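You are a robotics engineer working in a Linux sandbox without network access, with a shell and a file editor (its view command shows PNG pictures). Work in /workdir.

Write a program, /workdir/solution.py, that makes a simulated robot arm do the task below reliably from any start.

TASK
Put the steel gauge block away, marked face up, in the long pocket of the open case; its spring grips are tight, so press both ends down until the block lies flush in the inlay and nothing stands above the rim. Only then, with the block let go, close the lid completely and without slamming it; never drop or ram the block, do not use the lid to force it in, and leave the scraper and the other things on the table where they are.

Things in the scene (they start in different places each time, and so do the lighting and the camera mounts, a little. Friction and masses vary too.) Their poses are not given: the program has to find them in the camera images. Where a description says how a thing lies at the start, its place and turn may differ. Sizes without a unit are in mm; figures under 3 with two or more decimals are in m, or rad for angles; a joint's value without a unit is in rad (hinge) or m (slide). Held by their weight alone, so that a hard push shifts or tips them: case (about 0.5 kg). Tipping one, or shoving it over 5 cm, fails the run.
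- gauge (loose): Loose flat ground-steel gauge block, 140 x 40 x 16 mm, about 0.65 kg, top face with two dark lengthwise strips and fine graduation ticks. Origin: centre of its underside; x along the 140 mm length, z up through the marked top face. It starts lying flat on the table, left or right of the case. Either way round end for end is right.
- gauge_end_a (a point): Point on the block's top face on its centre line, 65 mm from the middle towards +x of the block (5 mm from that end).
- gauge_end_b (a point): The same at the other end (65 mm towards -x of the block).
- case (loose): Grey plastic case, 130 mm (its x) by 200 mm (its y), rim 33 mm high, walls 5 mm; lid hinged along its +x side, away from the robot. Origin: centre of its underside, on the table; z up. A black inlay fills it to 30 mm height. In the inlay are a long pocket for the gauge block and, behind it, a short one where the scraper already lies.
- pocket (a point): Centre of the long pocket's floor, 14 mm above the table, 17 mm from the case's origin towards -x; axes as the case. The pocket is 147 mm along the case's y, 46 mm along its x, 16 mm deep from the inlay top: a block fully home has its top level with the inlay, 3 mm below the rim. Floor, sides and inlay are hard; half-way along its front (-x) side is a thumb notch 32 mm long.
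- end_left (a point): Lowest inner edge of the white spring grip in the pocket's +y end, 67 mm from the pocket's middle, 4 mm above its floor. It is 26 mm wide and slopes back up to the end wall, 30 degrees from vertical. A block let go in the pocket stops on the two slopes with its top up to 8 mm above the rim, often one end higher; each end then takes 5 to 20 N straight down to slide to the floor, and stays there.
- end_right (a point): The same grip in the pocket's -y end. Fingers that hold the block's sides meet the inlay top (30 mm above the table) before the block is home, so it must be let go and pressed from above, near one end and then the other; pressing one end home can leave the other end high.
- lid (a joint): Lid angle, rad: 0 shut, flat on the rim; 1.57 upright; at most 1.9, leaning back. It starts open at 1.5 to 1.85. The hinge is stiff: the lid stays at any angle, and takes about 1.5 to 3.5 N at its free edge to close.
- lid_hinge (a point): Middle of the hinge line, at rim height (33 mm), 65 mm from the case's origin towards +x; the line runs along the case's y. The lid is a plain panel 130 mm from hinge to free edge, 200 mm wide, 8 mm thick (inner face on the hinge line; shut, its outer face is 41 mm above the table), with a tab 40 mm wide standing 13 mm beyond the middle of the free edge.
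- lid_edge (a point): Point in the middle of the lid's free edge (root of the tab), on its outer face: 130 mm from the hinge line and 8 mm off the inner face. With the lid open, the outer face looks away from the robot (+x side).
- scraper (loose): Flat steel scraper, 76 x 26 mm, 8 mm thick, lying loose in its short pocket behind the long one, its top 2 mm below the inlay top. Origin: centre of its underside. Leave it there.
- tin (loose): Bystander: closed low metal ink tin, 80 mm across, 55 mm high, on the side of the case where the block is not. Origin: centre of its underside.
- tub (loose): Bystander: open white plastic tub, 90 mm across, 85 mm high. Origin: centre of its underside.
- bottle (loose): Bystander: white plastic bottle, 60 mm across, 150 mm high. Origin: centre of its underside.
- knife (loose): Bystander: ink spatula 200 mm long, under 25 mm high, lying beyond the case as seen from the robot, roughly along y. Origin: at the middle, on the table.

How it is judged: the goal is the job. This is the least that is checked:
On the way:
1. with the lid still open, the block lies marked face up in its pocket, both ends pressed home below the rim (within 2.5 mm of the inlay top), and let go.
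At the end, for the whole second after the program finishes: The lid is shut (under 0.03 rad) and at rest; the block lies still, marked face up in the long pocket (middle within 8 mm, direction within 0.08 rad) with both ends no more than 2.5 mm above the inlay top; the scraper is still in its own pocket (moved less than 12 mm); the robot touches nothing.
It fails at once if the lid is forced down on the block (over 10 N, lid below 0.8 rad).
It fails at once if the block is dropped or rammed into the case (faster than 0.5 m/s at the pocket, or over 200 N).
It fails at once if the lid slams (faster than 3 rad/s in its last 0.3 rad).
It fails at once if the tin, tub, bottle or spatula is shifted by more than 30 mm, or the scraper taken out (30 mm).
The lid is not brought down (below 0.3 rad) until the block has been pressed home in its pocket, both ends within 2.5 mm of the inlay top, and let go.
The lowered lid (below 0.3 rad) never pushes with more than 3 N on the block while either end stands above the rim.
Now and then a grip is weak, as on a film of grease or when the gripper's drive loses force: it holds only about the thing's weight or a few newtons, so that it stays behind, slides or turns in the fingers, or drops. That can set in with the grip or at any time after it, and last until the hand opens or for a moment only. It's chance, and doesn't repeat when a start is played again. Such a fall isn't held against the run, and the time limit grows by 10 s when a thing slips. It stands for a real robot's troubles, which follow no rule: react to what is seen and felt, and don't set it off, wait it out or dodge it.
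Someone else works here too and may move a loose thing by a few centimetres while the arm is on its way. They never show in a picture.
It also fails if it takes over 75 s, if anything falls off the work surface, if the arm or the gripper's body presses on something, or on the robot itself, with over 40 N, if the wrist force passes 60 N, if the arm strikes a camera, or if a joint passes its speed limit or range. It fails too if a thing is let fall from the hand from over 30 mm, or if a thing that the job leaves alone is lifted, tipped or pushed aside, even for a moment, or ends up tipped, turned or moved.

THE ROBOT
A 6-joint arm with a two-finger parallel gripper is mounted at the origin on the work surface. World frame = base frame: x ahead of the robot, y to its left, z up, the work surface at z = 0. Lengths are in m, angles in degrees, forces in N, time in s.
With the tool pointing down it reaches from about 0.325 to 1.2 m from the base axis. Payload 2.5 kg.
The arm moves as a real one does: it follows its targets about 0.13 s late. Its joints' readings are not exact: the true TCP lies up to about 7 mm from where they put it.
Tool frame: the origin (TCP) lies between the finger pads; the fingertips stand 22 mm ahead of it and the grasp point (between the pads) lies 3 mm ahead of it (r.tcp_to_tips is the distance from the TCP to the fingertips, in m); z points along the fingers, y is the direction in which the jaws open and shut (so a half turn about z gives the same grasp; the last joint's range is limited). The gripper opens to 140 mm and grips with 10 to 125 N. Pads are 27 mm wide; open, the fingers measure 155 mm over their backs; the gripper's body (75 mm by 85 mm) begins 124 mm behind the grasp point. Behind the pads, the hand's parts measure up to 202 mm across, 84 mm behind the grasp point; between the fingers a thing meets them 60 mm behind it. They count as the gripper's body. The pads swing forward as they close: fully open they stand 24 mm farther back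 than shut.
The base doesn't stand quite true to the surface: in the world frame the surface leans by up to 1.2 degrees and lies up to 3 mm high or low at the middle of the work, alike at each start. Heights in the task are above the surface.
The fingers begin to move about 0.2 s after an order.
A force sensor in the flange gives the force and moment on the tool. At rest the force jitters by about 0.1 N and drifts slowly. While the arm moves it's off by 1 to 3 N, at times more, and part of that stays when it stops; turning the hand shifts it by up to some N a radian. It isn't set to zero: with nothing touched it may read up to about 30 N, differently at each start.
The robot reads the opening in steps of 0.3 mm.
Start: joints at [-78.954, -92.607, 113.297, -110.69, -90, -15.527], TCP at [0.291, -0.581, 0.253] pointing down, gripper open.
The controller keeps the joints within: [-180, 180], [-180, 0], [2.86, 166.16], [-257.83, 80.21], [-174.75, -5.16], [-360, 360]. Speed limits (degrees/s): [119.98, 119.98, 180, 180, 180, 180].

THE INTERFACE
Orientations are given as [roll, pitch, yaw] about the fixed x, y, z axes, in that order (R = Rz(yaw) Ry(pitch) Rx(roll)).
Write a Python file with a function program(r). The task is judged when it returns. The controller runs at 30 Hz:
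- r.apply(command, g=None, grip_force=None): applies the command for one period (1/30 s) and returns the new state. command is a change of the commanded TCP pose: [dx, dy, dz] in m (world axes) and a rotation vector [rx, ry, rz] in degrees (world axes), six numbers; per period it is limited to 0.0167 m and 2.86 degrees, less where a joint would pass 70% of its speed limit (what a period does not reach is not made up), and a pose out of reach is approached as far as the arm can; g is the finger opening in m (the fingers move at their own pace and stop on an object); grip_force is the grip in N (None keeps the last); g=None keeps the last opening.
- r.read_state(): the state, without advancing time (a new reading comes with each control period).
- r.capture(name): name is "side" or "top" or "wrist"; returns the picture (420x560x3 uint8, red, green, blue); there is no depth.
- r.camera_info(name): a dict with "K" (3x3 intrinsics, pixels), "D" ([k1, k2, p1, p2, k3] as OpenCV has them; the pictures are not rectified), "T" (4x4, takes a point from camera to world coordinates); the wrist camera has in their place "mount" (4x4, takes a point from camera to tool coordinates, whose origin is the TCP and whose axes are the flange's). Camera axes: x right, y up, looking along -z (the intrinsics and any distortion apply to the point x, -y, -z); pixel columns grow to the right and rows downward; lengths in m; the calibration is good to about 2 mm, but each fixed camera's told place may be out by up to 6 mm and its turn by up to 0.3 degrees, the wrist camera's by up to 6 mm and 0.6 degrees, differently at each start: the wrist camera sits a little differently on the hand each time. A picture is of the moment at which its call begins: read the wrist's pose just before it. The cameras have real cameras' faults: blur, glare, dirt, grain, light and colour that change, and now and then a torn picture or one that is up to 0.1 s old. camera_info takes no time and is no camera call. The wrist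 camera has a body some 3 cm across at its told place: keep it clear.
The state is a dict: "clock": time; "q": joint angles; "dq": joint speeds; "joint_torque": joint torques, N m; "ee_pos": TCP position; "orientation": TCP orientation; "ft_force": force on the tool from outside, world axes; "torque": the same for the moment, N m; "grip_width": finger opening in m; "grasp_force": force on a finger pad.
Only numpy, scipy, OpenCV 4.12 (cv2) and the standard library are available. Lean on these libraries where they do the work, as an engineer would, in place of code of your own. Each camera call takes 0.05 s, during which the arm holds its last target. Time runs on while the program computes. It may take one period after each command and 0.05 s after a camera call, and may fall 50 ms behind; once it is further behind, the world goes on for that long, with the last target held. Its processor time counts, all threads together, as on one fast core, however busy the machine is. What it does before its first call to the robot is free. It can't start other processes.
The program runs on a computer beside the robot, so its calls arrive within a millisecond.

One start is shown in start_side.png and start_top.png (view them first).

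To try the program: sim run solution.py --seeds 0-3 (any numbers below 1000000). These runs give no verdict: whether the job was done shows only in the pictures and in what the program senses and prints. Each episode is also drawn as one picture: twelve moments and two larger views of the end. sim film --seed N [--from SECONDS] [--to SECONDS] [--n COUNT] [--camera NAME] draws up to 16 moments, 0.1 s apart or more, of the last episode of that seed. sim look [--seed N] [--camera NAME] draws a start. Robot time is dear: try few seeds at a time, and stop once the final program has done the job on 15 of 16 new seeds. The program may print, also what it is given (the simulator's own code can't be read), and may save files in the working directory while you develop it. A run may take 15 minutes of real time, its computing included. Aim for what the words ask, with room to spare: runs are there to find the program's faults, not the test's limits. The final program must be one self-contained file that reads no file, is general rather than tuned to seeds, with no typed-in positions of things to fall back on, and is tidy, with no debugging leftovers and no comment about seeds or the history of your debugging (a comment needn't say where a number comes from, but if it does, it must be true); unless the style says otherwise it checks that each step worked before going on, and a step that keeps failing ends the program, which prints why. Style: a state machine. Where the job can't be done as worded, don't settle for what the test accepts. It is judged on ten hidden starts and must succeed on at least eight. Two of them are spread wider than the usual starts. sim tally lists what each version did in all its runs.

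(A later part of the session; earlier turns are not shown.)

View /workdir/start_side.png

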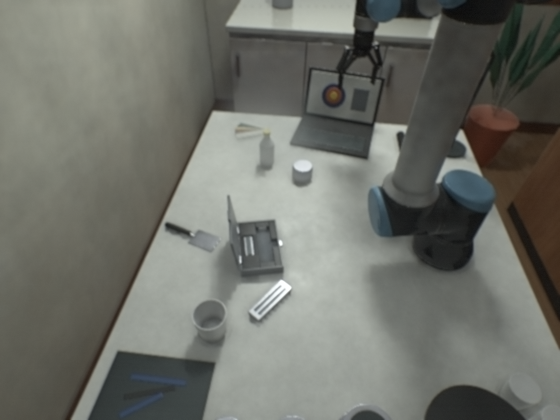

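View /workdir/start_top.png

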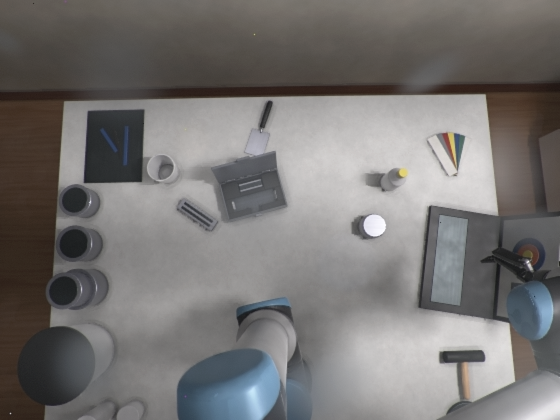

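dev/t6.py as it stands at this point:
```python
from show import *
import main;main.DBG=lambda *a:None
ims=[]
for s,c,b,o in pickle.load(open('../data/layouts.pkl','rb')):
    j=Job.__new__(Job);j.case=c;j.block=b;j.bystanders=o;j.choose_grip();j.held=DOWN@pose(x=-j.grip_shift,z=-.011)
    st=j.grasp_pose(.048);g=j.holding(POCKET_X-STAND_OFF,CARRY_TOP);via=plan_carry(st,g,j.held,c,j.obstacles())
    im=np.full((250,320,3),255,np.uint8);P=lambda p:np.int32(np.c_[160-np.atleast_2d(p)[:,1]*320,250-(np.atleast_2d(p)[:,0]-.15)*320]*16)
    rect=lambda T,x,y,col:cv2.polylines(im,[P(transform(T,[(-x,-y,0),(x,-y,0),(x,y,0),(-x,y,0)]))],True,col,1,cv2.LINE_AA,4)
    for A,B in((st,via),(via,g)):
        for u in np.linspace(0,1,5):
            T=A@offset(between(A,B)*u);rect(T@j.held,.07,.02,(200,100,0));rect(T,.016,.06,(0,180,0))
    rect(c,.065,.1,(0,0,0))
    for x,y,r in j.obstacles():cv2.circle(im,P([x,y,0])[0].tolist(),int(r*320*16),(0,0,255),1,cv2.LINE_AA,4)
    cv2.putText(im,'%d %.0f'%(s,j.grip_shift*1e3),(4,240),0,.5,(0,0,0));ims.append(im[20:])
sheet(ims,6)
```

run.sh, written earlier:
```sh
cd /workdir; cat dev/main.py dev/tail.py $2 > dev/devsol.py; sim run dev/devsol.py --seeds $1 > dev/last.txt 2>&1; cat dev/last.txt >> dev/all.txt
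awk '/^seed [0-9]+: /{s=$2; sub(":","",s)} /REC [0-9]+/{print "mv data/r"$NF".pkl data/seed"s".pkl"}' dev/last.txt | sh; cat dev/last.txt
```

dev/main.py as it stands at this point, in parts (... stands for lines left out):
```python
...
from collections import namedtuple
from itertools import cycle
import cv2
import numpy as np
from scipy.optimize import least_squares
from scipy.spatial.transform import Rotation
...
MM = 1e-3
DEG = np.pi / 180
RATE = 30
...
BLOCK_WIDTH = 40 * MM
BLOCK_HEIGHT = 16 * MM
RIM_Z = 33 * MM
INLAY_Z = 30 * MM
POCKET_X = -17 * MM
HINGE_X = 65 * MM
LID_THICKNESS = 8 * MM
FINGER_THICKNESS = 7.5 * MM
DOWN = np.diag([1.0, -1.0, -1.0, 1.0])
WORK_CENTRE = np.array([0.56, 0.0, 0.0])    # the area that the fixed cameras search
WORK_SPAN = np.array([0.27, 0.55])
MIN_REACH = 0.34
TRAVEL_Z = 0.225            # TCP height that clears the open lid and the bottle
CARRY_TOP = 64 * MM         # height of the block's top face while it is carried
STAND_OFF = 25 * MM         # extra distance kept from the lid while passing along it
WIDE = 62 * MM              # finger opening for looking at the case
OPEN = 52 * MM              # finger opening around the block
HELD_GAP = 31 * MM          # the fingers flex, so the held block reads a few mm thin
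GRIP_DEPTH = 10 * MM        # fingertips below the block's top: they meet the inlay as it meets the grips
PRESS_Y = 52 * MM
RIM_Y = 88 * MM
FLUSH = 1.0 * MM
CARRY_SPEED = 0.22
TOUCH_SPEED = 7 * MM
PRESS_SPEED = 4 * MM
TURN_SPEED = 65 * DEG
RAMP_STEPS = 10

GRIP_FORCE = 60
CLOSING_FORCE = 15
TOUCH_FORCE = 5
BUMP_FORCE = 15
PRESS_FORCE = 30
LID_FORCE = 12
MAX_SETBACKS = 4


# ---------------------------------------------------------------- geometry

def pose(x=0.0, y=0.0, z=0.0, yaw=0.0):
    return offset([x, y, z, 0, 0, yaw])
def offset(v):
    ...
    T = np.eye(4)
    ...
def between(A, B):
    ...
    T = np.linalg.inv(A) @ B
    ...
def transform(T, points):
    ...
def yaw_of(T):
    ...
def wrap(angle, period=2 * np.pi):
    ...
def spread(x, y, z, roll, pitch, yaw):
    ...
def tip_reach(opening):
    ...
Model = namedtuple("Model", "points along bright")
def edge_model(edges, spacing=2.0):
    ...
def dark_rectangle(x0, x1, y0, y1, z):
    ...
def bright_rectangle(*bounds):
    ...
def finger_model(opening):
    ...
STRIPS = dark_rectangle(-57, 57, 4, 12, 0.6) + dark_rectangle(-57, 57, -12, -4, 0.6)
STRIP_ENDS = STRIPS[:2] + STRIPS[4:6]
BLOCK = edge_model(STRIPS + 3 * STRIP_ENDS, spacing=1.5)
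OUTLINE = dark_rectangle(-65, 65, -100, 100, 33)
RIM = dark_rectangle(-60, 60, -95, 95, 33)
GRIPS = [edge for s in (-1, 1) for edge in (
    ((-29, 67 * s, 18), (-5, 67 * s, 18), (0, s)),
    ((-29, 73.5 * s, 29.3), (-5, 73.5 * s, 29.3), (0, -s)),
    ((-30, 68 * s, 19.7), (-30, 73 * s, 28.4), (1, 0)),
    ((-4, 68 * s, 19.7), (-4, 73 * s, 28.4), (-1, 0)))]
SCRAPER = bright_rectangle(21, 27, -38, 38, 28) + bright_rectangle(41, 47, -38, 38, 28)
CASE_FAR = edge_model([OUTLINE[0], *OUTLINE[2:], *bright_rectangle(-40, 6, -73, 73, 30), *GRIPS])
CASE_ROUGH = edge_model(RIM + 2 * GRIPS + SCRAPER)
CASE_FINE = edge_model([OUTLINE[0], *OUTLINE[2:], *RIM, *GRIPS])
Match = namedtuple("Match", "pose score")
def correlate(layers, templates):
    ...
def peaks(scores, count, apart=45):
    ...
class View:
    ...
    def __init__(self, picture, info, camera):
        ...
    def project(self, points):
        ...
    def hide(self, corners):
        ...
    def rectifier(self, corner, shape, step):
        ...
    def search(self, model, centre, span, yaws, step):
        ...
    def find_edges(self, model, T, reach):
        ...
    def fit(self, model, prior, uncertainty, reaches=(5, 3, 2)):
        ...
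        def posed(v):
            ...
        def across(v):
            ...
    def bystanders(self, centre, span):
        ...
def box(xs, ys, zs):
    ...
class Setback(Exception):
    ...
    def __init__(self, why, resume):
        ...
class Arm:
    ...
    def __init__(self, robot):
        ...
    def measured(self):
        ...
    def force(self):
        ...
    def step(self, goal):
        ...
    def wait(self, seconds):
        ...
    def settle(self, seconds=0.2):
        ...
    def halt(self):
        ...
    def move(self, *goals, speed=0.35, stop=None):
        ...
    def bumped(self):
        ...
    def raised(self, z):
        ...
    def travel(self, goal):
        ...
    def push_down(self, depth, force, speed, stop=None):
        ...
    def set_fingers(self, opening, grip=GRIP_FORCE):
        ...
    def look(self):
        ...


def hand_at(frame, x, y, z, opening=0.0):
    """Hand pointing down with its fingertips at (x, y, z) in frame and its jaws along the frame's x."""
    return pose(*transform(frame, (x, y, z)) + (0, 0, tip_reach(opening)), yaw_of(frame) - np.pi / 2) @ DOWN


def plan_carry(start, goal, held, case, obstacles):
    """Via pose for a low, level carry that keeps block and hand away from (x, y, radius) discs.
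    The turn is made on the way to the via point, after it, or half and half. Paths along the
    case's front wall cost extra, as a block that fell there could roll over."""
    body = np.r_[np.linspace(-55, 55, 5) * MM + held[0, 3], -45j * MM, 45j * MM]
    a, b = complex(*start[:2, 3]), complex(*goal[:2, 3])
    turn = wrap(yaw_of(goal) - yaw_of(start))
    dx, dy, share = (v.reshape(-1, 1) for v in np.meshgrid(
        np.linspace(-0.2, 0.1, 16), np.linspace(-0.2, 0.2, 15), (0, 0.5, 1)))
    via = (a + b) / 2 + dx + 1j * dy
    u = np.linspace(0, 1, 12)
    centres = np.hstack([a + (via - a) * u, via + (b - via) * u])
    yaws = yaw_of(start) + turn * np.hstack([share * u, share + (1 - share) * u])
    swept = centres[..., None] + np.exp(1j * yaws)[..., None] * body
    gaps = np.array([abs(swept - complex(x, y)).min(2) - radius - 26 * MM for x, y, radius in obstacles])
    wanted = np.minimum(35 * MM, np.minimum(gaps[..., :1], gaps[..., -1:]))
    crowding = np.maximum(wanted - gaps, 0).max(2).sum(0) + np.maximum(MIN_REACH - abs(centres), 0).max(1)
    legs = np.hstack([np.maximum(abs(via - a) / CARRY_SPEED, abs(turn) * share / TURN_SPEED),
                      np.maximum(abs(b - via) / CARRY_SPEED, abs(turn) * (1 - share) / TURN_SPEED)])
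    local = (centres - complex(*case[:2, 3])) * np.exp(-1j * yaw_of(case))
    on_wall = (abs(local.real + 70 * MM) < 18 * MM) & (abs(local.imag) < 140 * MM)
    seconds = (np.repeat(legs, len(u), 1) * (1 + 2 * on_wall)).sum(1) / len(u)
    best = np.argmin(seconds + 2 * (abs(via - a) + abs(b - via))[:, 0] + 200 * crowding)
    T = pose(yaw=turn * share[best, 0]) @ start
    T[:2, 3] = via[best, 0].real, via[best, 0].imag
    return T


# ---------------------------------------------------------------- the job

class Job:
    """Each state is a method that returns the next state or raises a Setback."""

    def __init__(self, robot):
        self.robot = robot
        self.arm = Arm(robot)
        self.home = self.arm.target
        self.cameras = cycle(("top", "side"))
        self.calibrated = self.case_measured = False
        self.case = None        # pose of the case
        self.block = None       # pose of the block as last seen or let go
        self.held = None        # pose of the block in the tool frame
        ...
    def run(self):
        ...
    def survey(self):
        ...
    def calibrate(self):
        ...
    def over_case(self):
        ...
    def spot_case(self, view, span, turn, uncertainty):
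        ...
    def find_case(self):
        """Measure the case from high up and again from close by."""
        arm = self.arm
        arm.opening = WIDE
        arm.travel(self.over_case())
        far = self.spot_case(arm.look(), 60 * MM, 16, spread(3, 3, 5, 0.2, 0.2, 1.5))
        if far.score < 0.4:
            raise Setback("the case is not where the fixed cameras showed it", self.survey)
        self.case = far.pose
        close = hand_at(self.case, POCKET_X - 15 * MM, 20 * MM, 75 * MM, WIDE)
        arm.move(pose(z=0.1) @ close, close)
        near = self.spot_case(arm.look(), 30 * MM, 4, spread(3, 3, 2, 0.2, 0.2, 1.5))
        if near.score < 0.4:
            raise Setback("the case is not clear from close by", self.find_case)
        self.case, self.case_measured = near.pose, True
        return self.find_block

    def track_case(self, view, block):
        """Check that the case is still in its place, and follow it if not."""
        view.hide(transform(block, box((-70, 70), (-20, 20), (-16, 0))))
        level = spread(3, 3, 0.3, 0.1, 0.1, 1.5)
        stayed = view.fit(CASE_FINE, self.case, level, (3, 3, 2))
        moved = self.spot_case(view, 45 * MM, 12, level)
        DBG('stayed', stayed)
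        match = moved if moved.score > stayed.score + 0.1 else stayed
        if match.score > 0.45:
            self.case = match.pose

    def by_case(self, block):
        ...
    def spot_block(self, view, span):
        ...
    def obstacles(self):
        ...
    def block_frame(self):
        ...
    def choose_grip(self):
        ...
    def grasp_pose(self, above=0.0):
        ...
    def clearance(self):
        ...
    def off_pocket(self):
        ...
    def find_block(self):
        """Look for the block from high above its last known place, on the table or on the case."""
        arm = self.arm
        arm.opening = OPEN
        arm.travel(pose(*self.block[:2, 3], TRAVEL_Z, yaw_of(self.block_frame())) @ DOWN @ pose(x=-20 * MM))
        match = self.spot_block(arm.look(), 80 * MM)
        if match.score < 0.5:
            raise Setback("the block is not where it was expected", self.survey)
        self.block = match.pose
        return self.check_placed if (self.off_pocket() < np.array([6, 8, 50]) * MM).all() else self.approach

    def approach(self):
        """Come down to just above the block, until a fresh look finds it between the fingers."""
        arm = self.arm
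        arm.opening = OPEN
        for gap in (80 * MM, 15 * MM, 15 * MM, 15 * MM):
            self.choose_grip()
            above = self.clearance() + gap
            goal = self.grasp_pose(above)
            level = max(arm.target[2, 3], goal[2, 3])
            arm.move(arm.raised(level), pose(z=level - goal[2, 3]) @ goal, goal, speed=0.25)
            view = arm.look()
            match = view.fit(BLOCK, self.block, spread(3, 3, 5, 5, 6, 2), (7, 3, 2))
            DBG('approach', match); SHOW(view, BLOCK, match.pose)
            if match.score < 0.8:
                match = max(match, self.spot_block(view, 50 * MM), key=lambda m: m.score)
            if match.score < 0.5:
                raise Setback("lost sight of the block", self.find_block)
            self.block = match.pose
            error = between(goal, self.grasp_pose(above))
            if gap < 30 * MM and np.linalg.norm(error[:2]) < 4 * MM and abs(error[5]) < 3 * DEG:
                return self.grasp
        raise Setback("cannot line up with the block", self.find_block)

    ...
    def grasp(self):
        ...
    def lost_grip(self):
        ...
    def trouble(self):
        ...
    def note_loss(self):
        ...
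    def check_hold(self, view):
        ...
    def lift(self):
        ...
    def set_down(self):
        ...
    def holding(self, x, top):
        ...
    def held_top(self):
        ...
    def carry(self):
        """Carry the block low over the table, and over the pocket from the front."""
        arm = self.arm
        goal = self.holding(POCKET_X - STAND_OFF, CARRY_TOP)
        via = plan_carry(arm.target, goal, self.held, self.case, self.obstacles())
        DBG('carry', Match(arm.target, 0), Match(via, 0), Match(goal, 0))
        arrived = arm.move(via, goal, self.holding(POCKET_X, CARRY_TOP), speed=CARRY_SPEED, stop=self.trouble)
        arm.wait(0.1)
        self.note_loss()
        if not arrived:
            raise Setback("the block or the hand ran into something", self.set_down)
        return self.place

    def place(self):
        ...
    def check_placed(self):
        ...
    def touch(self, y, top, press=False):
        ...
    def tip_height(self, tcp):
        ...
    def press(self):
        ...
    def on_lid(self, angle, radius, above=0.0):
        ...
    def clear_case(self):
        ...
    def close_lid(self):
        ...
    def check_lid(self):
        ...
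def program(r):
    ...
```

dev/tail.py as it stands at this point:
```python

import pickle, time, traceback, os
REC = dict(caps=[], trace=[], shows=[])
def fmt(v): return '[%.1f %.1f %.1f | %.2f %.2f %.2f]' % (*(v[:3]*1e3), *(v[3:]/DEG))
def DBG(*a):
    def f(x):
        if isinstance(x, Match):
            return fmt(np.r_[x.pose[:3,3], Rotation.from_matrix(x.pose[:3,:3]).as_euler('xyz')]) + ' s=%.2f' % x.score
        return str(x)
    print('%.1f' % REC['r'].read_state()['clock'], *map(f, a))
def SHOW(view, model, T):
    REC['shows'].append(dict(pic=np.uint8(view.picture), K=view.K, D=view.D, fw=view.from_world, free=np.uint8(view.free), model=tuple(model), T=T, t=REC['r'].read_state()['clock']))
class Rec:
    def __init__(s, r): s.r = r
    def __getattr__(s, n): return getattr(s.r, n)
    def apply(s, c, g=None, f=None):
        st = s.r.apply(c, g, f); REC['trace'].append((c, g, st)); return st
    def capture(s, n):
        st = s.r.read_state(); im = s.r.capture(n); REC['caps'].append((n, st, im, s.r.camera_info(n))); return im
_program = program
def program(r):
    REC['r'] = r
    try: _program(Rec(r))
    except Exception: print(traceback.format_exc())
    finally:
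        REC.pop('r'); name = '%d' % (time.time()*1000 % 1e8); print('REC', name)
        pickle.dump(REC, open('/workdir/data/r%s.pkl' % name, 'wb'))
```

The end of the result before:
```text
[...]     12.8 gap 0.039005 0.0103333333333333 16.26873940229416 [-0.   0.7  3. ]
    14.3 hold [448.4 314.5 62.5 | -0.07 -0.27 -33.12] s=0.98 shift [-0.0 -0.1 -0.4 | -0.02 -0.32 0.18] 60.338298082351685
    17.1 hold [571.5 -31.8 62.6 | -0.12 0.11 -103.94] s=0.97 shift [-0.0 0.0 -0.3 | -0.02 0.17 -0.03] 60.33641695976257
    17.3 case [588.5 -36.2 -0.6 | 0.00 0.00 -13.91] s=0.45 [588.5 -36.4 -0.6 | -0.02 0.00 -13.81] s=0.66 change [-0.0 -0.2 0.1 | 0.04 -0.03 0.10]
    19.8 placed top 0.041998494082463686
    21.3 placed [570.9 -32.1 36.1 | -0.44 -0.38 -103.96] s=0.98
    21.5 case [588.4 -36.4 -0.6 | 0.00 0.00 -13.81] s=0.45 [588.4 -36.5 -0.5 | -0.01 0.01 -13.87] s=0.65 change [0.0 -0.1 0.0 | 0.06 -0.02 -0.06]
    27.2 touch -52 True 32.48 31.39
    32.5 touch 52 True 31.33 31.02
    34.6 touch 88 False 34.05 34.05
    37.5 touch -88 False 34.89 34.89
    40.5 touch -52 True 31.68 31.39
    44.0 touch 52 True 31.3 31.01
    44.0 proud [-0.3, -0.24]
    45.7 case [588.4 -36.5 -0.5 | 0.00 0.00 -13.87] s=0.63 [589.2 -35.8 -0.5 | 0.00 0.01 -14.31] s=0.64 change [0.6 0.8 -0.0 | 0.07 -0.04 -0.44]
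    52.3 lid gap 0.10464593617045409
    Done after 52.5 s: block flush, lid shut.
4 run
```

```bash
cd /workdir; grep -A70 "^seed 19" dev/all.txt | grep -vE "grip shift|^ +[0-9.]+\]" | head -60; sim film --seed 19 --from 15 --to 24 --n 12 --camera wrist
```

View /workdir/pics/part_0_19.png

```text
seed 19: stopped at 58.58 s: the program stopped with an error, or used up its computing time (58.58 s, 9.93 s of it while the program computed)
  peaks (forces smoothed over 0.04 s; joint_speed as a share of its limit): {'wrist_N': 14.69, 'joint_speed': 0.33}
  printed:
    0.2 survey top [620.0 40.0 0.0 | 0.00 0.00 -18.00] s=0.67 [488.0 318.0 16.0 | 0.00 0.00 120.00] s=0.80
    3.0 fingers [-1.4 -2.8 0.0 | 0.00 0.00 0.00] s=0.78 [-1.3 -2.7 0.8 | -0.09 0.00 0.07] s=0.91
    4.5 case [622.0 28.0 0.0 | 0.00 0.00 -16.00] s=0.80 [622.8 28.5 1.3 | -0.05 -0.01 -16.09] s=0.78 change [6.2 -10.0 1.3 | -0.05 -0.01 1.91]
    5.8 case [622.8 28.5 1.3 | 0.00 0.00 -16.09] s=0.66 [623.0 29.1 -0.1 | -0.31 -0.15 -16.12] s=0.83 change [-0.0 0.6 -1.5 | -0.26 -0.14 -0.03]
    8.0 spot [490.5 310.5 15.9 | 0.00 0.00 120.00] s=0.91 [491.2 311.1 16.5 | -1.17 0.51 118.97] s=0.98
    8.0 ends [[-155.3, 184.8, 18.7], [-254.4, 283.6, 18.2]]
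    9.3 approach [490.8 311.4 17.4 | -0.46 0.90 119.06] s=0.97
    10.5 approach [490.1 311.9 17.0 | 0.00 1.04 119.06] s=0.95
    12.7 gap 0.039005 0.01033333333333329 16.166525781154633 [-0.3 -0.   1.9]
    14.2 hold [489.4 312.0 62.4 | -0.10 -0.77 -61.09] s=0.92 shift [-0.4 -0.0 -1.0 | -0.03 -0.79 -0.15] 60.502299070358276
    14.2 carry [490.1 311.7 74.2 | 180.00 0.00 -60.94] s=0.00 [516.3 176.2 74.2 | 180.00 0.00 -83.45] s=0.00 [582.4 40.7 75.0 | -179.82 0.48 -105.97] s=0.00
    15.3 INJECT [-118.7 84.0 74.8 | -144.66 106.73 0.63]
    15.9 s, carry: the block slipped out
    17.3 spot [543.9 64.9 15.9 | 0.00 0.00 68.00] s=0.53 [542.9 66.1 3.7 | 0.49 1.31 68.90] s=0.55
    17.4 spot [548.9 67.4 45.9 | 0.00 0.00 68.00] s=0.53 [546.7 65.2 33.7 | -10.48 -0.39 68.69] s=0.54
    17.4 spot [548.9 67.4 45.9 | 0.00 0.00 68.00] s=0.53 [549.7 65.0 54.7 | -22.62 -1.16 68.78] s=0.53
    17.4 spot [548.9 67.4 45.9 | 0.00 0.00 68.00] s=0.53 [548.3 64.9 46.8 | 32.54 -3.10 68.34] s=0.55
    17.5 ends [[-93.3, -56.5, 5.4], [-81.1, 83.0, 2.9]]
    18.8 approach [542.4 66.1 12.4 | 1.10 -2.13 67.81] s=0.42
    19.1 spot [575.4 21.1 15.9 | 0.00 0.00 76.00] s=0.36 [575.4 24.3 26.0 | -1.91 -1.45 74.89] s=0.48
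    19.3 spot [545.4 66.1 45.9 | 0.00 0.00 68.00] s=0.33 [542.5 64.5 41.7 | -1.90 -6.04 67.76] s=0.52
    19.3 spot [545.4 66.1 45.9 | 0.00 0.00 68.00] s=0.33 [544.0 67.3 49.1 | -15.78 1.31 68.14] s=0.55
    19.4 spot [545.4 66.1 45.9 | 0.00 0.00 68.00] s=0.33 [542.5 64.4 44.7 | 14.79 -0.80 67.96] s=0.52
    20.5 approach [543.7 66.8 45.0 | -11.92 -4.15 67.85] s=0.53
    20.7 spot [581.5 109.8 15.9 | 0.00 0.00 76.00] s=0.36 [583.6 111.8 14.9 | 1.05 1.93 75.05] s=0.56
    21.0 spot [544.0 64.8 45.9 | 0.00 0.00 68.00] s=0.35 [542.6 64.3 45.3 | -9.61 -11.65 67.54] s=0.57
    21.0 spot [544.0 64.8 45.9 | 0.00 0.00 68.00] s=0.35 [542.9 64.5 46.8 | -14.21 -7.82 67.69] s=0.56
    21.1 spot [544.0 64.8 45.9 | 0.00 0.00 68.00] s=0.35 [542.6 63.7 50.0 | 20.27 -8.77 67.64] s=0.55
    22.1 approach [541.9 63.1 44.8 | -13.83 -11.09 67.52] s=0.44
    22.4 spot [582.6 111.8 15.9 | 0.00 0.00 76.00] s=0.48 [583.0 110.5 16.9 | -0.41 4.20 74.72] s=0.54
    22.6 spot [570.1 76.8 45.9 | 0.00 0.00 76.00] s=0.43 [571.1 78.1 43.4 | 10.74 2.65 74.57] s=0.57
    22.6 spot [570.1 76.8 45.9 | 0.00 0.00 76.00] s=0.43 [571.2 78.1 44.5 | -21.09 -3.88 75.38] s=0.52
    22.7 spot [570.1 76.8 45.9 | 0.00 0.00 76.00] s=0.43 [570.5 77.4 46.3 | 16.55 2.24 74.59] s=0.59
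    23.8 approach [570.9 74.9 49.6 | 14.93 2.07 74.01] s=0.32
    24.0 spot [543.0 64.9 15.9 | 0.00 0.00 68.00] s=0.49 [543.0 67.2 9.1 | 2.71 -1.76 68.27] s=0.52
    24.2 spot [548.0 67.4 45.9 | 0.00 0.00 68.00] s=0.40 [544.8 66.8 29.5 | -3.89 7.87 68.94] s=0.36
    24.3 spot [548.0 67.4 45.9 | 0.00 0.00 68.00] s=0.40 [549.1 65.8 51.4 | -24.84 1.49 68.88] s=0.46
    24.3 spot [548.0 67.4 45.9 | 0.00 0.00 68.00] s=0.40 [548.3 65.8 47.0 | 38.62 -2.88 68.01] s=0.53
    23.6 s, approach: cannot line up with the block
    25.7 spot [565.8 -9.2 15.9 | 0.00 0.00 76.00] s=0.44 [566.6 -8.1 2.9 | 3.78 2.17 74.92] s=0.42
    25.8 spot [568.3 5.8 45.9 | 0.00 0.00 76.00] s=0.43 [567.9 6.4 62.3 | 0.95 -0.01 74.96] s=0.55
    25.9 spot [568.3 5.8 45.9 | 0.00 0.00 76.00] s=0.43 [566.6 7.0 58.4 | -38.13 6.30 74.63] s=0.55
    25.9 spot [568.3 5.8 45.9 | 0.00 0.00 76.00] s=0.43 [566.5 5.7 50.6 | 27.98 4.51 74.69] s=0.53
    25.9 ends [[-46.9, -106.9, 65.7], [-48.8, 32.4, 51.1]]
    27.4 approach [566.8 4.2 61.9 | -53.32 2.34 74.74] s=0.62
    27.6 spot [569.1 4.5 15.9 | 0.00 0.00 76.00] s=0.51 [568.3 2.1 21.9 | -3.30 -2.21 74.61] s=0.56
    27.8 spot [569.1 2.0 45.9 | 0.00 0.00 76.00] s=0.45 [568.8 2.9 44.1 | -25.63 0.34 75.27] s=0.65
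    27.9 spot [569.1 2.0 45.9 | 0.00 0.00 76.00] s=0.45 [568.9 3.1 45.3 | -29.61 1.24 75.08] s=0.64
    27.9 spot [569.1 2.0 45.9 | 0.00 0.00 76.00] s=0.45 [569.0 3.2 52.3 | 34.90 1.70 75.10] s=0.64
    29.2 approach [568.5 3.1 42.5 | -30.08 -1.54 74.54] s=0.60
    29.4 spot [568.8 5.4 15.9 | 0.00 0.00 76.00] s=0.50 [568.0 5.0 16.5 | -0.75 -4.87 74.03] s=0.54
    29.7 spot [568.8 0.4 45.9 | 0.00 0.00 76.00] s=0.42 [569.8 -1.6 46.8 | 8.31 0.11 74.71] s=0.50
    29.7 spot [568.8 0.4 45.9 | 0.00 0.00 76.00] s=0.42 [567.9 -1.1 49.2 | -32.35 -2.37 74.48] s=0.57
    29.8 spot [568.8 0.4 45.9 | 0.00 0.00 76.00] s=0.42 [569.8 -1.8 50.7 | 21.99 1.16 74.84] s=0.49
    32.2 gap 0.0034969999999999997 0.009999999999999993 14.70803439617157 [ 1.4  0.2 -0.1]
    32.7 s, grasp: the fingers closed to 3 mm
    34.2 spot [546.0 65.6 15.9 | 0.00 0.00 68.00] s=0.54 [544.7 64.7 13.8 | 0.28 -2.61 67.69] s=0.55
picture: /workdir/pics/part_2_19.png
```

```text
The path /workdir/pics/part_0_19.png does not exist. Please provide a valid path.
```

View /workdir/pics/part_2_19.png

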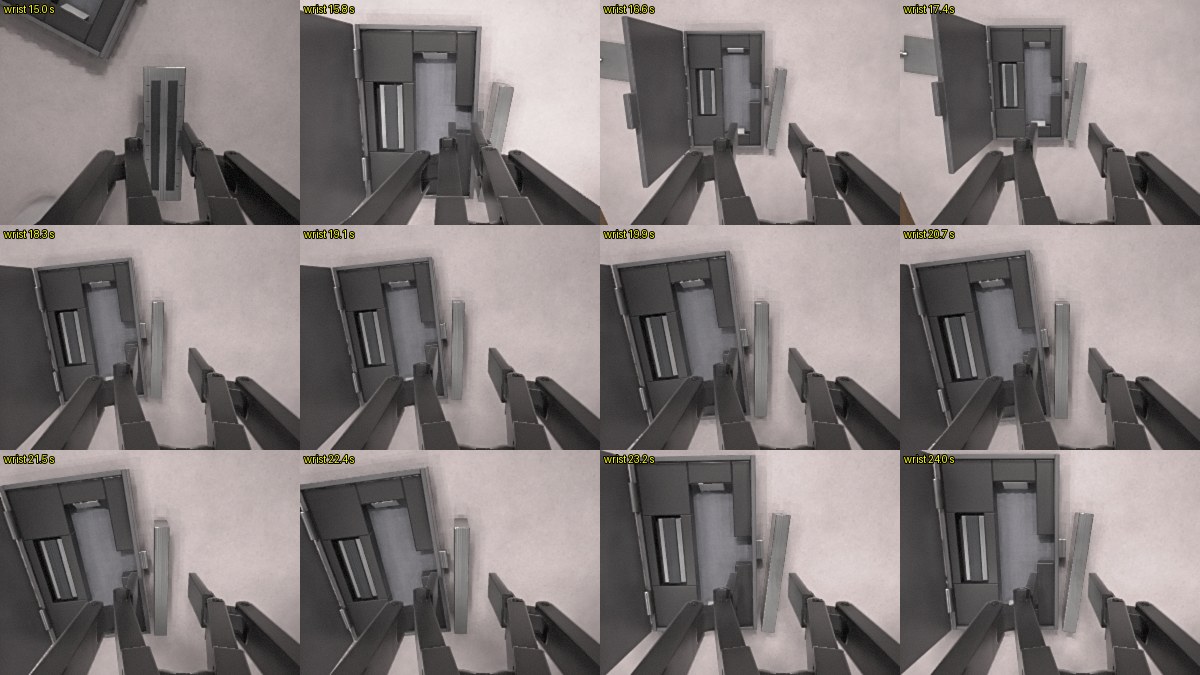

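```bash
cd /workdir; python3 - <<'E'
exec(open('dev/ed.py').read())
cut("def plan_carry(","# ---------------------------------------------------------------- the job",'''def plan_carry(start, goal, held, case, obstacles):
    """Via pose for a low, level carry that keeps block and hand away from (x, y, radius) discs.

    The turn is made on the way to the via point, after it, or half and half. Where there is room
    the block enters the case end first: one that fell along a wall's edge would roll onto its side.
    Points in the plane are complex numbers.
    """
    origin, heading = complex(*case[:2, 3]), np.exp(1j * yaw_of(case))
    a, b = complex(*start[:2, 3]), complex(*goal[:2, 3])
    turn = wrap(yaw_of(goal) - yaw_of(start))
    dx, dy, share = (v.reshape(-1, 1) for v in np.meshgrid(
        np.linspace(-0.2, 0, 11), np.linspace(-0.42, 0.42, 29), (0, 0.5, 1)))
    via = b + heading * (dx + 1j * dy)
    u = np.linspace(0, 1, 14)
    centres = np.hstack([a + (via - a) * u, via + (b - via) * u])
    to_turn = turn * (1 - np.hstack([share * u, share + (1 - share) * u]))
    body = np.r_[np.linspace(-55, 55, 5) * MM + held[0, 3], -45j * MM, 45j * MM]
    swept = centres[..., None] + np.exp(1j * (yaw_of(goal) - to_turn))[..., None] * body

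    gaps = np.array([abs(swept - complex(x, y)).min(2) - radius - 26 * MM for x, y, radius in obstacles])
    wanted = np.minimum(25 * MM, np.minimum(gaps[..., :1], gaps[..., -1:]))
    crowding = np.maximum(wanted - gaps, 0).max(2).sum(0) + np.maximum(MIN_REACH - abs(centres), 0).max(1)

    block = (swept[..., :5] - origin) / heading
    over_case = ((abs(block.real) < 85 * MM) & (abs(block.imag) < 120 * MM)).any(2)
    risky = over_case & ((block.real.min(2) < -52 * MM) | (abs(to_turn) > 20 * DEG))
    legs = np.hstack([np.maximum(abs(via - a) / CARRY_SPEED, abs(turn) * share / TURN_SPEED),
                      np.maximum(abs(b - via) / CARRY_SPEED, abs(turn) * (1 - share) / TURN_SPEED)])
    seconds = (np.repeat(legs, len(u), 1) * (1 + 8 * risky)).sum(1) / len(u)

    best = np.argmin(seconds + 2 * (abs(via - a) + abs(b - via))[:, 0] + 1000 * crowding)
    T = pose(yaw=turn * share[best, 0]) @ start
    T[:2, 3] = via[best, 0].real, via[best, 0].imag
    return T


''')
rep('"""Carry the block low over the table, and over the pocket from the front."""','"""Carry the block low over the table, keeping off the lid until it is beside the pocket."""')
rep("MAX_SETBACKS = 4","BLOCK_SEEN = 0.7            # least fit scores that count as a sighting\nCASE_SEEN = 0.4\nMAX_SETBACKS = 4")
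s=s.replace("match.score < 0.5:","match.score < BLOCK_SEEN:").replace(".score < 0.4:",".score < CASE_SEEN:").replace("match.score > 0.45:","match.score > CASE_SEEN:").replace("if match.score < 0.8:","if match.score < 0.85:")
rep('''        if match.score < BLOCK_SEEN:
            return None''','''        if match.score < 0.6:
            return None''')
save()
E
grep -n "score" dev/main.py; cd dev; python3 t6.py
```

View /workdir/dev/m.png

```text
57:BLOCK_SEEN = 0.7            # least fit scores that count as a sighting
162:Match = namedtuple("Match", "pose score")
169:def peaks(scores, count, apart=45):
171:    floor = scores.max() / 3
173:        _, score, _, cell = cv2.minMaxLoc(scores)
174:        if score > floor:
176:        cv2.circle(scores, cell, apart, 0, -1)
223:            _, score, _, cell = cv2.minMaxLoc(correlate(slope, template) / len(rows))
224:            if score > best.score:
225:                best = Match(pose(*centre[:2] + (cell - half) * step, centre[2], yaw), score)
256:        The score, 0 to 1, tells how well the edge points in view agree with the result."""
519:        if block.score > 0.52:
521:        if case.score > 0.3 and not self.case_measured:
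545:        if fine.score < 0.6:
570:        if far.score < CASE_SEEN:
576:        if near.score < CASE_SEEN:
588:        match = moved if moved.score > stayed.score + 0.1 else stayed
589:        if match.score > CASE_SEEN:
608:                best = max(best, match, key=lambda m: m.score)
609:            if best.score > 0.85 and not self.by_case(best.pose):
662:        if match.score < BLOCK_SEEN:
680:            if match.score < 0.85:
681:                match = max(match, self.spot_block(view, 50 * MM), key=lambda m: m.score)
682:            if match.score < BLOCK_SEEN:
727:        if match.score < 0.6:
808:        if match.score < BLOCK_SEEN:
```

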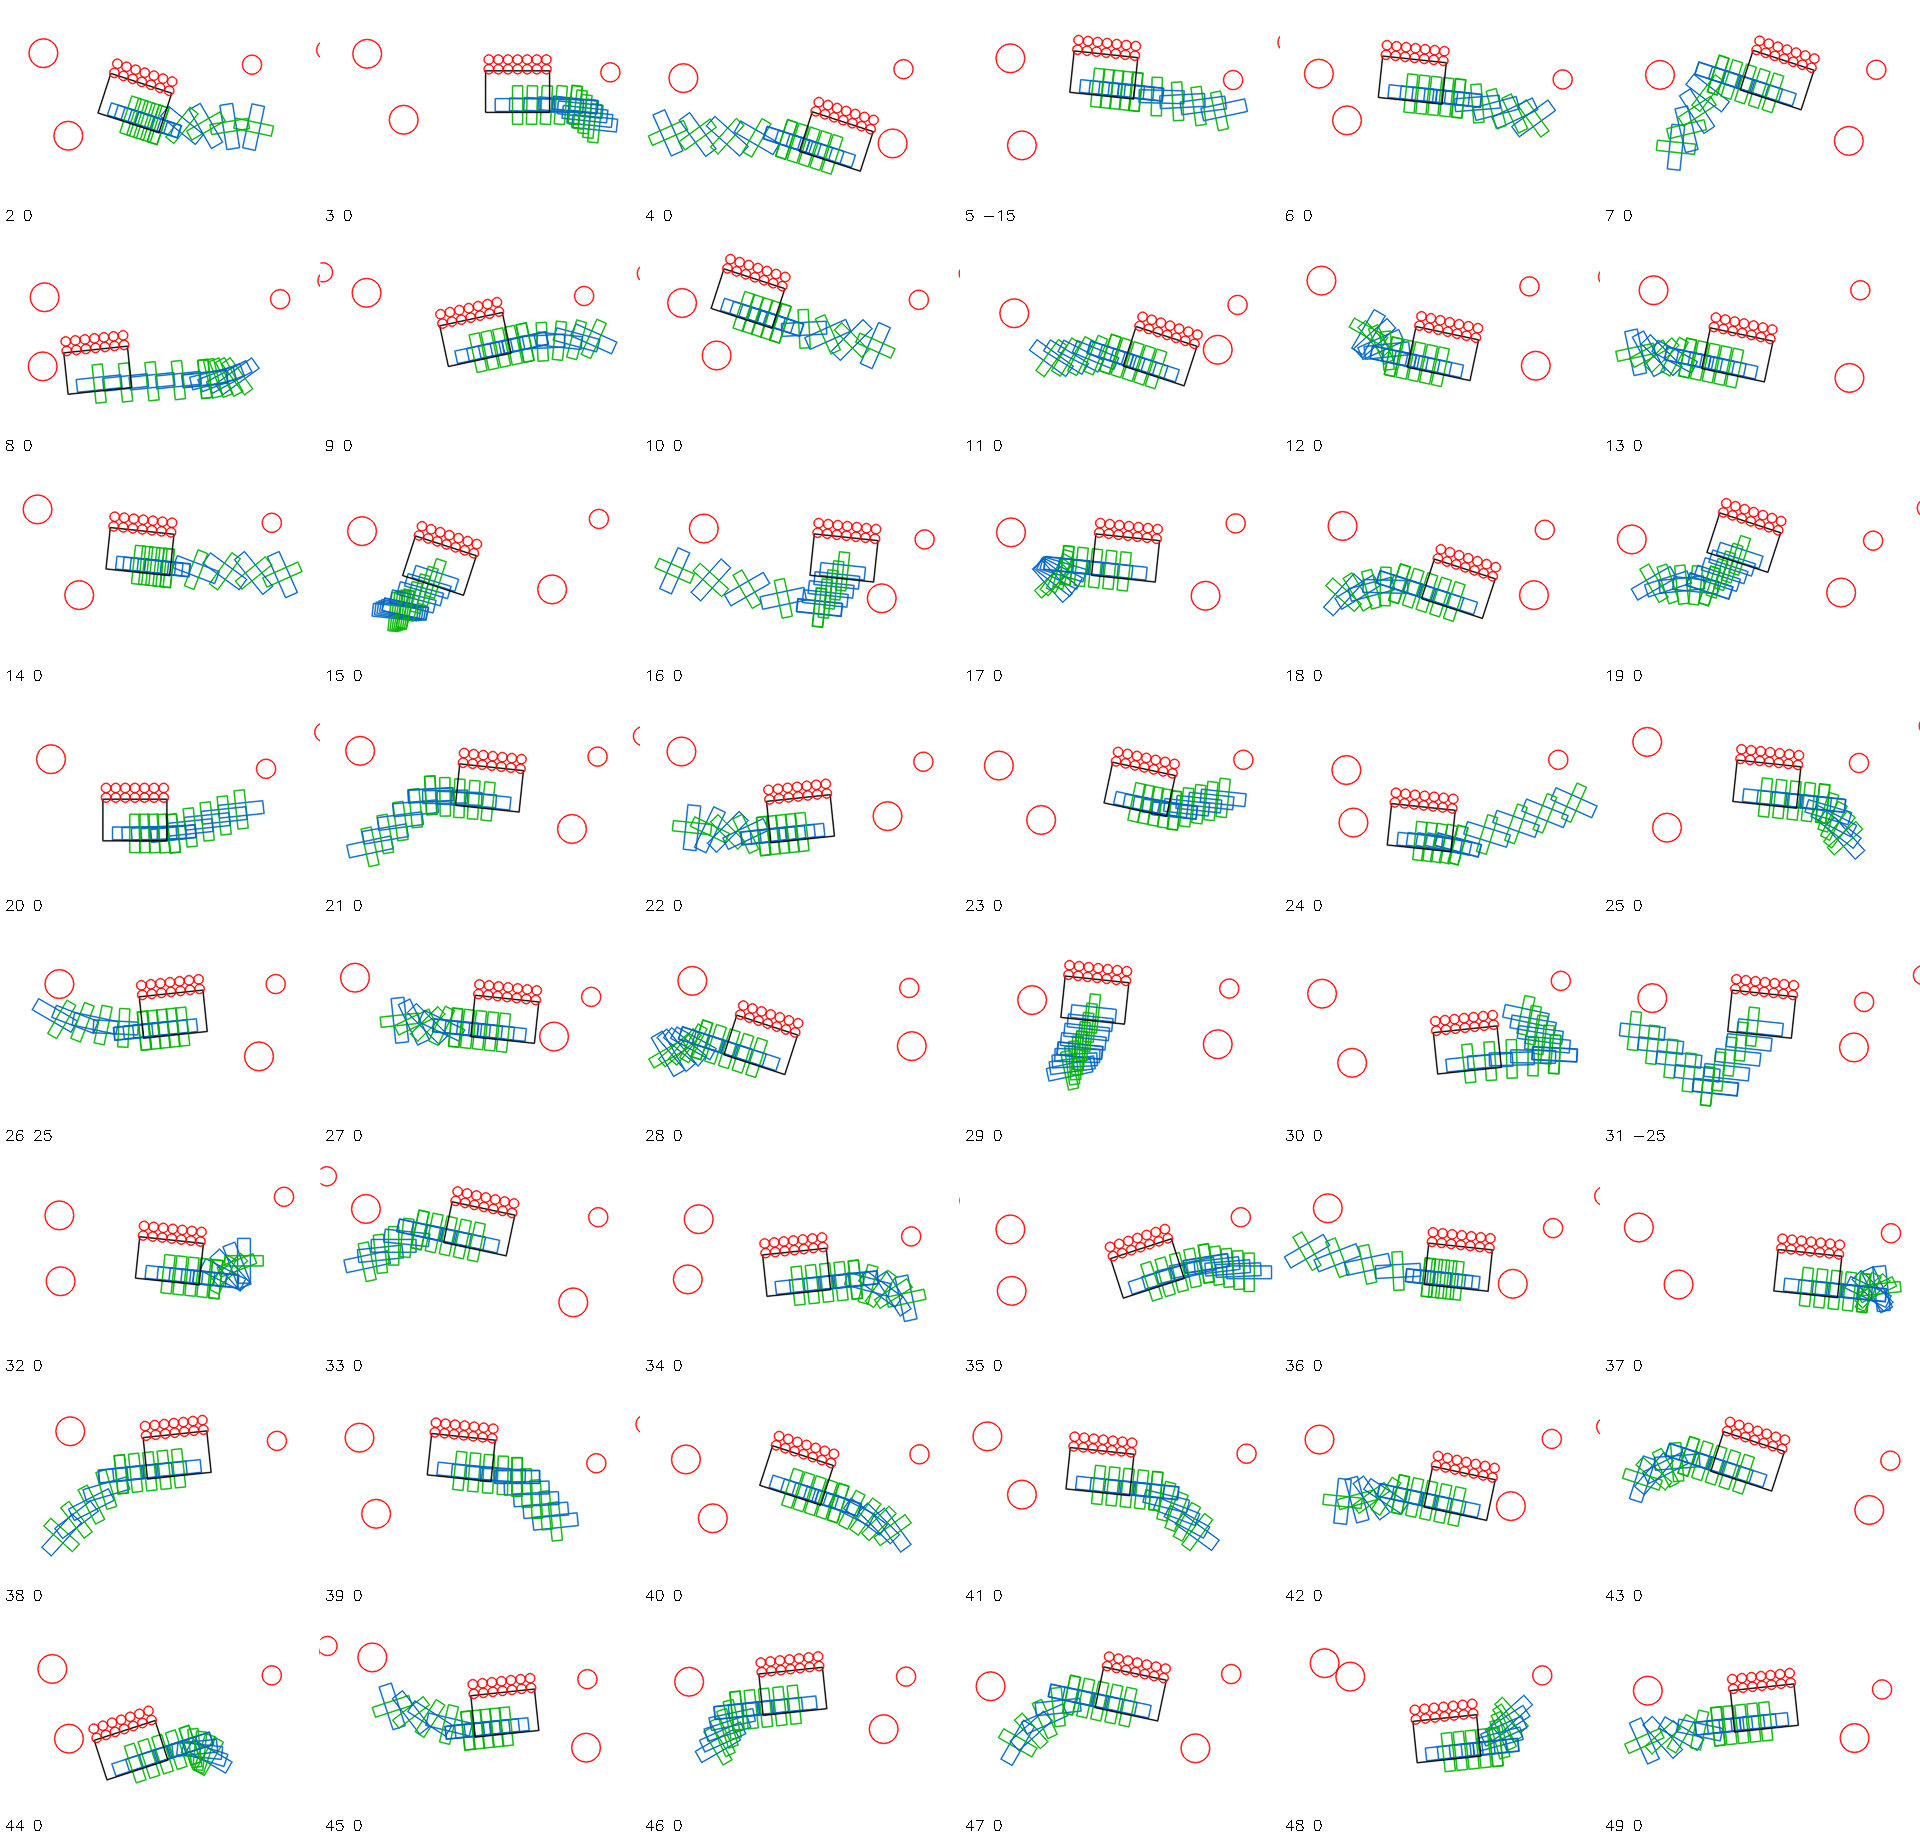

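```bash
cd /workdir; sed -i "s/REC\['caps'\].append((n, st, im, s.r.camera_info(n))); //" dev/tail.py; F='^    [0-9.]+ (carry \[|survey|grip shift|fingers|stayed|spot|case)|^ +[0-9.]+\]|drawn|REC'
for x in "13 0.165" "20 0.145" "21 0.10"; do set -- $x; (cat dev/inject.py; echo "make($2)") > dev/i.py; bash dev/run.sh $1 dev/i.py | grep -vE "$F"; done
```

```text
seed 13: ran (33.91 s, 1.16 s of it while the program computed)
  peaks (forces smoothed over 0.04 s; joint_speed as a share of its limit): {'wrist_N': 15.71, 'joint_speed': 0.54}; upsets: ['gauge was moved 32 mm at 6.5 s']
  printed:
    7.7 ends [[-124.7, 266.6, 22.5], [8.5, 309.0, 15.4]]
    9.2 approach [460.0 356.9 19.9 | 1.01 2.34 9.31] s=0.99
    10.3 approach [459.9 356.7 19.8 | 0.34 2.31 9.41] s=0.98
    12.5 gap 0.039005 0.010333333333333262 15.88579773902893 [-0.8  1.1  1.9]
    14.0 hold [459.6 356.4 63.5 | 0.01 -1.60 -170.54] s=0.97 shift [-0.5 0.2 -1.5 | -0.00 -1.54 0.06] 59.93234469858976
    15.5 INJECT [-42.7 161.0 74.8 | -126.15 128.15 0.50]
    16.1 s, carry: the block or the hand ran into something
    19.1 ends [[-40.5, 56.9, 41.9], [-48.5, 196.5, 36.0]]
    20.4 approach [450.1 195.9 41.5 | -4.61 2.38 84.50] s=0.82
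    22.0 approach [449.3 193.0 35.9 | 0.85 16.10 85.49] s=0.95
    24.3 gap 0.039005 0.01026974069778192 17.30424553155899 [-0.3  1.2  0. ]
    25.6 hold [448.7 193.2 65.4 | -0.10 -16.87 -94.39] s=0.91 shift [-0.0 -0.0 0.4 | -0.01 -0.77 0.10] 59.301000237464905
    27.4 hold [458.1 66.6 63.6 | -0.00 -2.06 -98.25] s=0.85 shift [0.3 0.1 -1.4 | 0.00 -1.85 0.18] 65.54248094558716
    31.0 placed top 0.040404147165595816
    32.4 placed [463.9 28.4 37.9 | 0.46 0.57 -90.58] s=0.95
    32.6 ends [[-17.8, 70.7, 37.2], [-17.3, -69.3, 35.5]]
    32.6 WOULD PRESS
    Done after 32.3 s: block flush, lid shut.
1 run
seed 20: ran (29.95 s, 0.77 s of it while the program computed)
  peaks (forces smoothed over 0.04 s; joint_speed as a share of its limit): {'wrist_N': 16.26, 'joint_speed': 0.44}; upsets: ['gauge was moved 26 mm at 1.2 s']
  printed:
    7.5 ends [[21.0, -385.9, 17.2], [7.4, -246.6, 16.5]]
    8.8 approach [468.0 -265.2 18.7 | 0.85 0.72 95.92] s=0.98
    9.9 approach [467.7 -265.6 18.6 | 1.49 0.54 95.94] s=0.93
    12.1 gap 0.039005 0.010333333333333266 15.983779728412628 [-0.9 -0.3  1.8]
    13.6 hold [467.1 -265.3 64.3 | -0.04 -0.48 -83.98] s=0.89 shift [-0.1 -0.0 -0.8 | -0.00 -0.53 0.08] 60.38035869598389
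    14.8 INJECT [-35.8 -141.5 74.0 | 133.26 -120.96 -0.06]
    15.4 s, carry: the block slipped out
    16.9 ends [[-36.0, -145.4, 50.1], [-43.9, -5.6, 49.7]]
    18.2 approach [412.6 -25.2 51.7 | 1.39 0.33 93.56] s=0.98
    19.3 approach [412.1 -25.4 51.4 | -0.20 0.16 93.61] s=0.95
    21.5 gap 0.039005 0.01000000000000016 16.11177384853363 [-1.7 -0.3  2.6]
    22.7 hold [411.7 -25.2 65.3 | -0.03 -0.34 -86.29] s=0.95 shift [0.1 -0.0 -0.7 | 0.01 -0.37 0.10] 59.29293215274811
    24.1 hold [435.1 51.4 65.2 | -0.07 0.05 -89.66] s=0.97 shift [0.0 0.0 0.1 | -0.01 0.00 -0.00] 59.325621128082275
    27.0 placed top 0.04047273371847857
    28.5 placed [435.0 51.2 38.9 | -0.83 -0.05 -89.73] s=0.98
    28.6 ends [[-17.7, 70.4, 37.4], [-17.8, -69.6, 37.6]]
    28.6 WOULD PRESS
    Done after 28.4 s: block flush, lid shut.
1 run
seed 21: ran (37.76 s, 0.88 s of it while the program computed)
  peaks (forces smoothed over 0.04 s; joint_speed as a share of its limit): {'wrist_N': 15.48, 'joint_speed': 0.35}
  printed:
    7.7 ends [[-183.3, 287.5, 21.0], [-226.0, 420.8, 18.9]]
    9.0 approach [397.3 310.6 17.4 | 0.94 -0.14 103.38] s=0.97
    10.1 approach [397.2 311.0 17.2 | 1.20 0.16 103.41] s=0.94
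    12.4 gap 0.039005 0.010333333333333283 16.258096396923065 [ 0.4 -0.6  2.4]
    13.8 s, lift: the block slipped out
    15.2 ends [[-183.4, 287.3, 19.0], [-226.7, 420.4, 19.2]]
    16.5 approach [396.8 310.4 17.2 | 1.36 -0.30 103.63] s=0.97
    17.6 approach [396.7 310.6 17.1 | 2.47 0.15 103.66] s=0.94
    19.8 gap 0.039005 0.01033333333333329 16.363047659397125 [ 0.7 -0.2  2.7]
    21.3 hold [395.8 310.4 63.5 | -0.08 -0.26 -76.24] s=0.89 shift [-0.0 -0.0 -0.4 | -0.01 -0.26 0.10] 59.87304747104645
    23.1 INJECT [-42.4 91.5 74.2 | -132.13 122.12 0.36]
    23.7 s, carry: the block slipped out
    25.2 ends [[-30.7, -45.7, 46.5], [-44.6, 93.6, 50.0]]
    26.4 approach [538.7 -31.0 48.4 | 3.87 -1.06 91.37] s=0.98
    27.5 approach [538.9 -30.9 49.2 | 3.50 -0.20 91.45] s=0.98
    29.7 gap 0.039005 0.010000000000000111 17.20354453980974 [2.2 0.3 0.3]
    30.8 hold [538.0 -30.5 63.7 | -0.09 -0.06 -88.43] s=0.96 shift [-0.1 0.3 -0.1 | -0.03 -0.09 0.12] 59.88276376796421
    32.0 hold [556.8 -56.2 63.7 | 0.01 -0.04 -94.35] s=0.95 shift [-0.0 0.0 -0.1 | -0.02 0.07 0.01] 59.88014377799118
    34.9 placed top 0.04143234579366009
    36.3 placed [556.1 -56.1 38.7 | 0.24 0.02 -94.39] s=0.98
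    36.5 ends [[-18.4, 70.5, 39.0], [-18.5, -69.5, 38.3]]
    36.5 WOULD PRESS
    Done after 36.2 s: block flush, lid shut.
1 run
```

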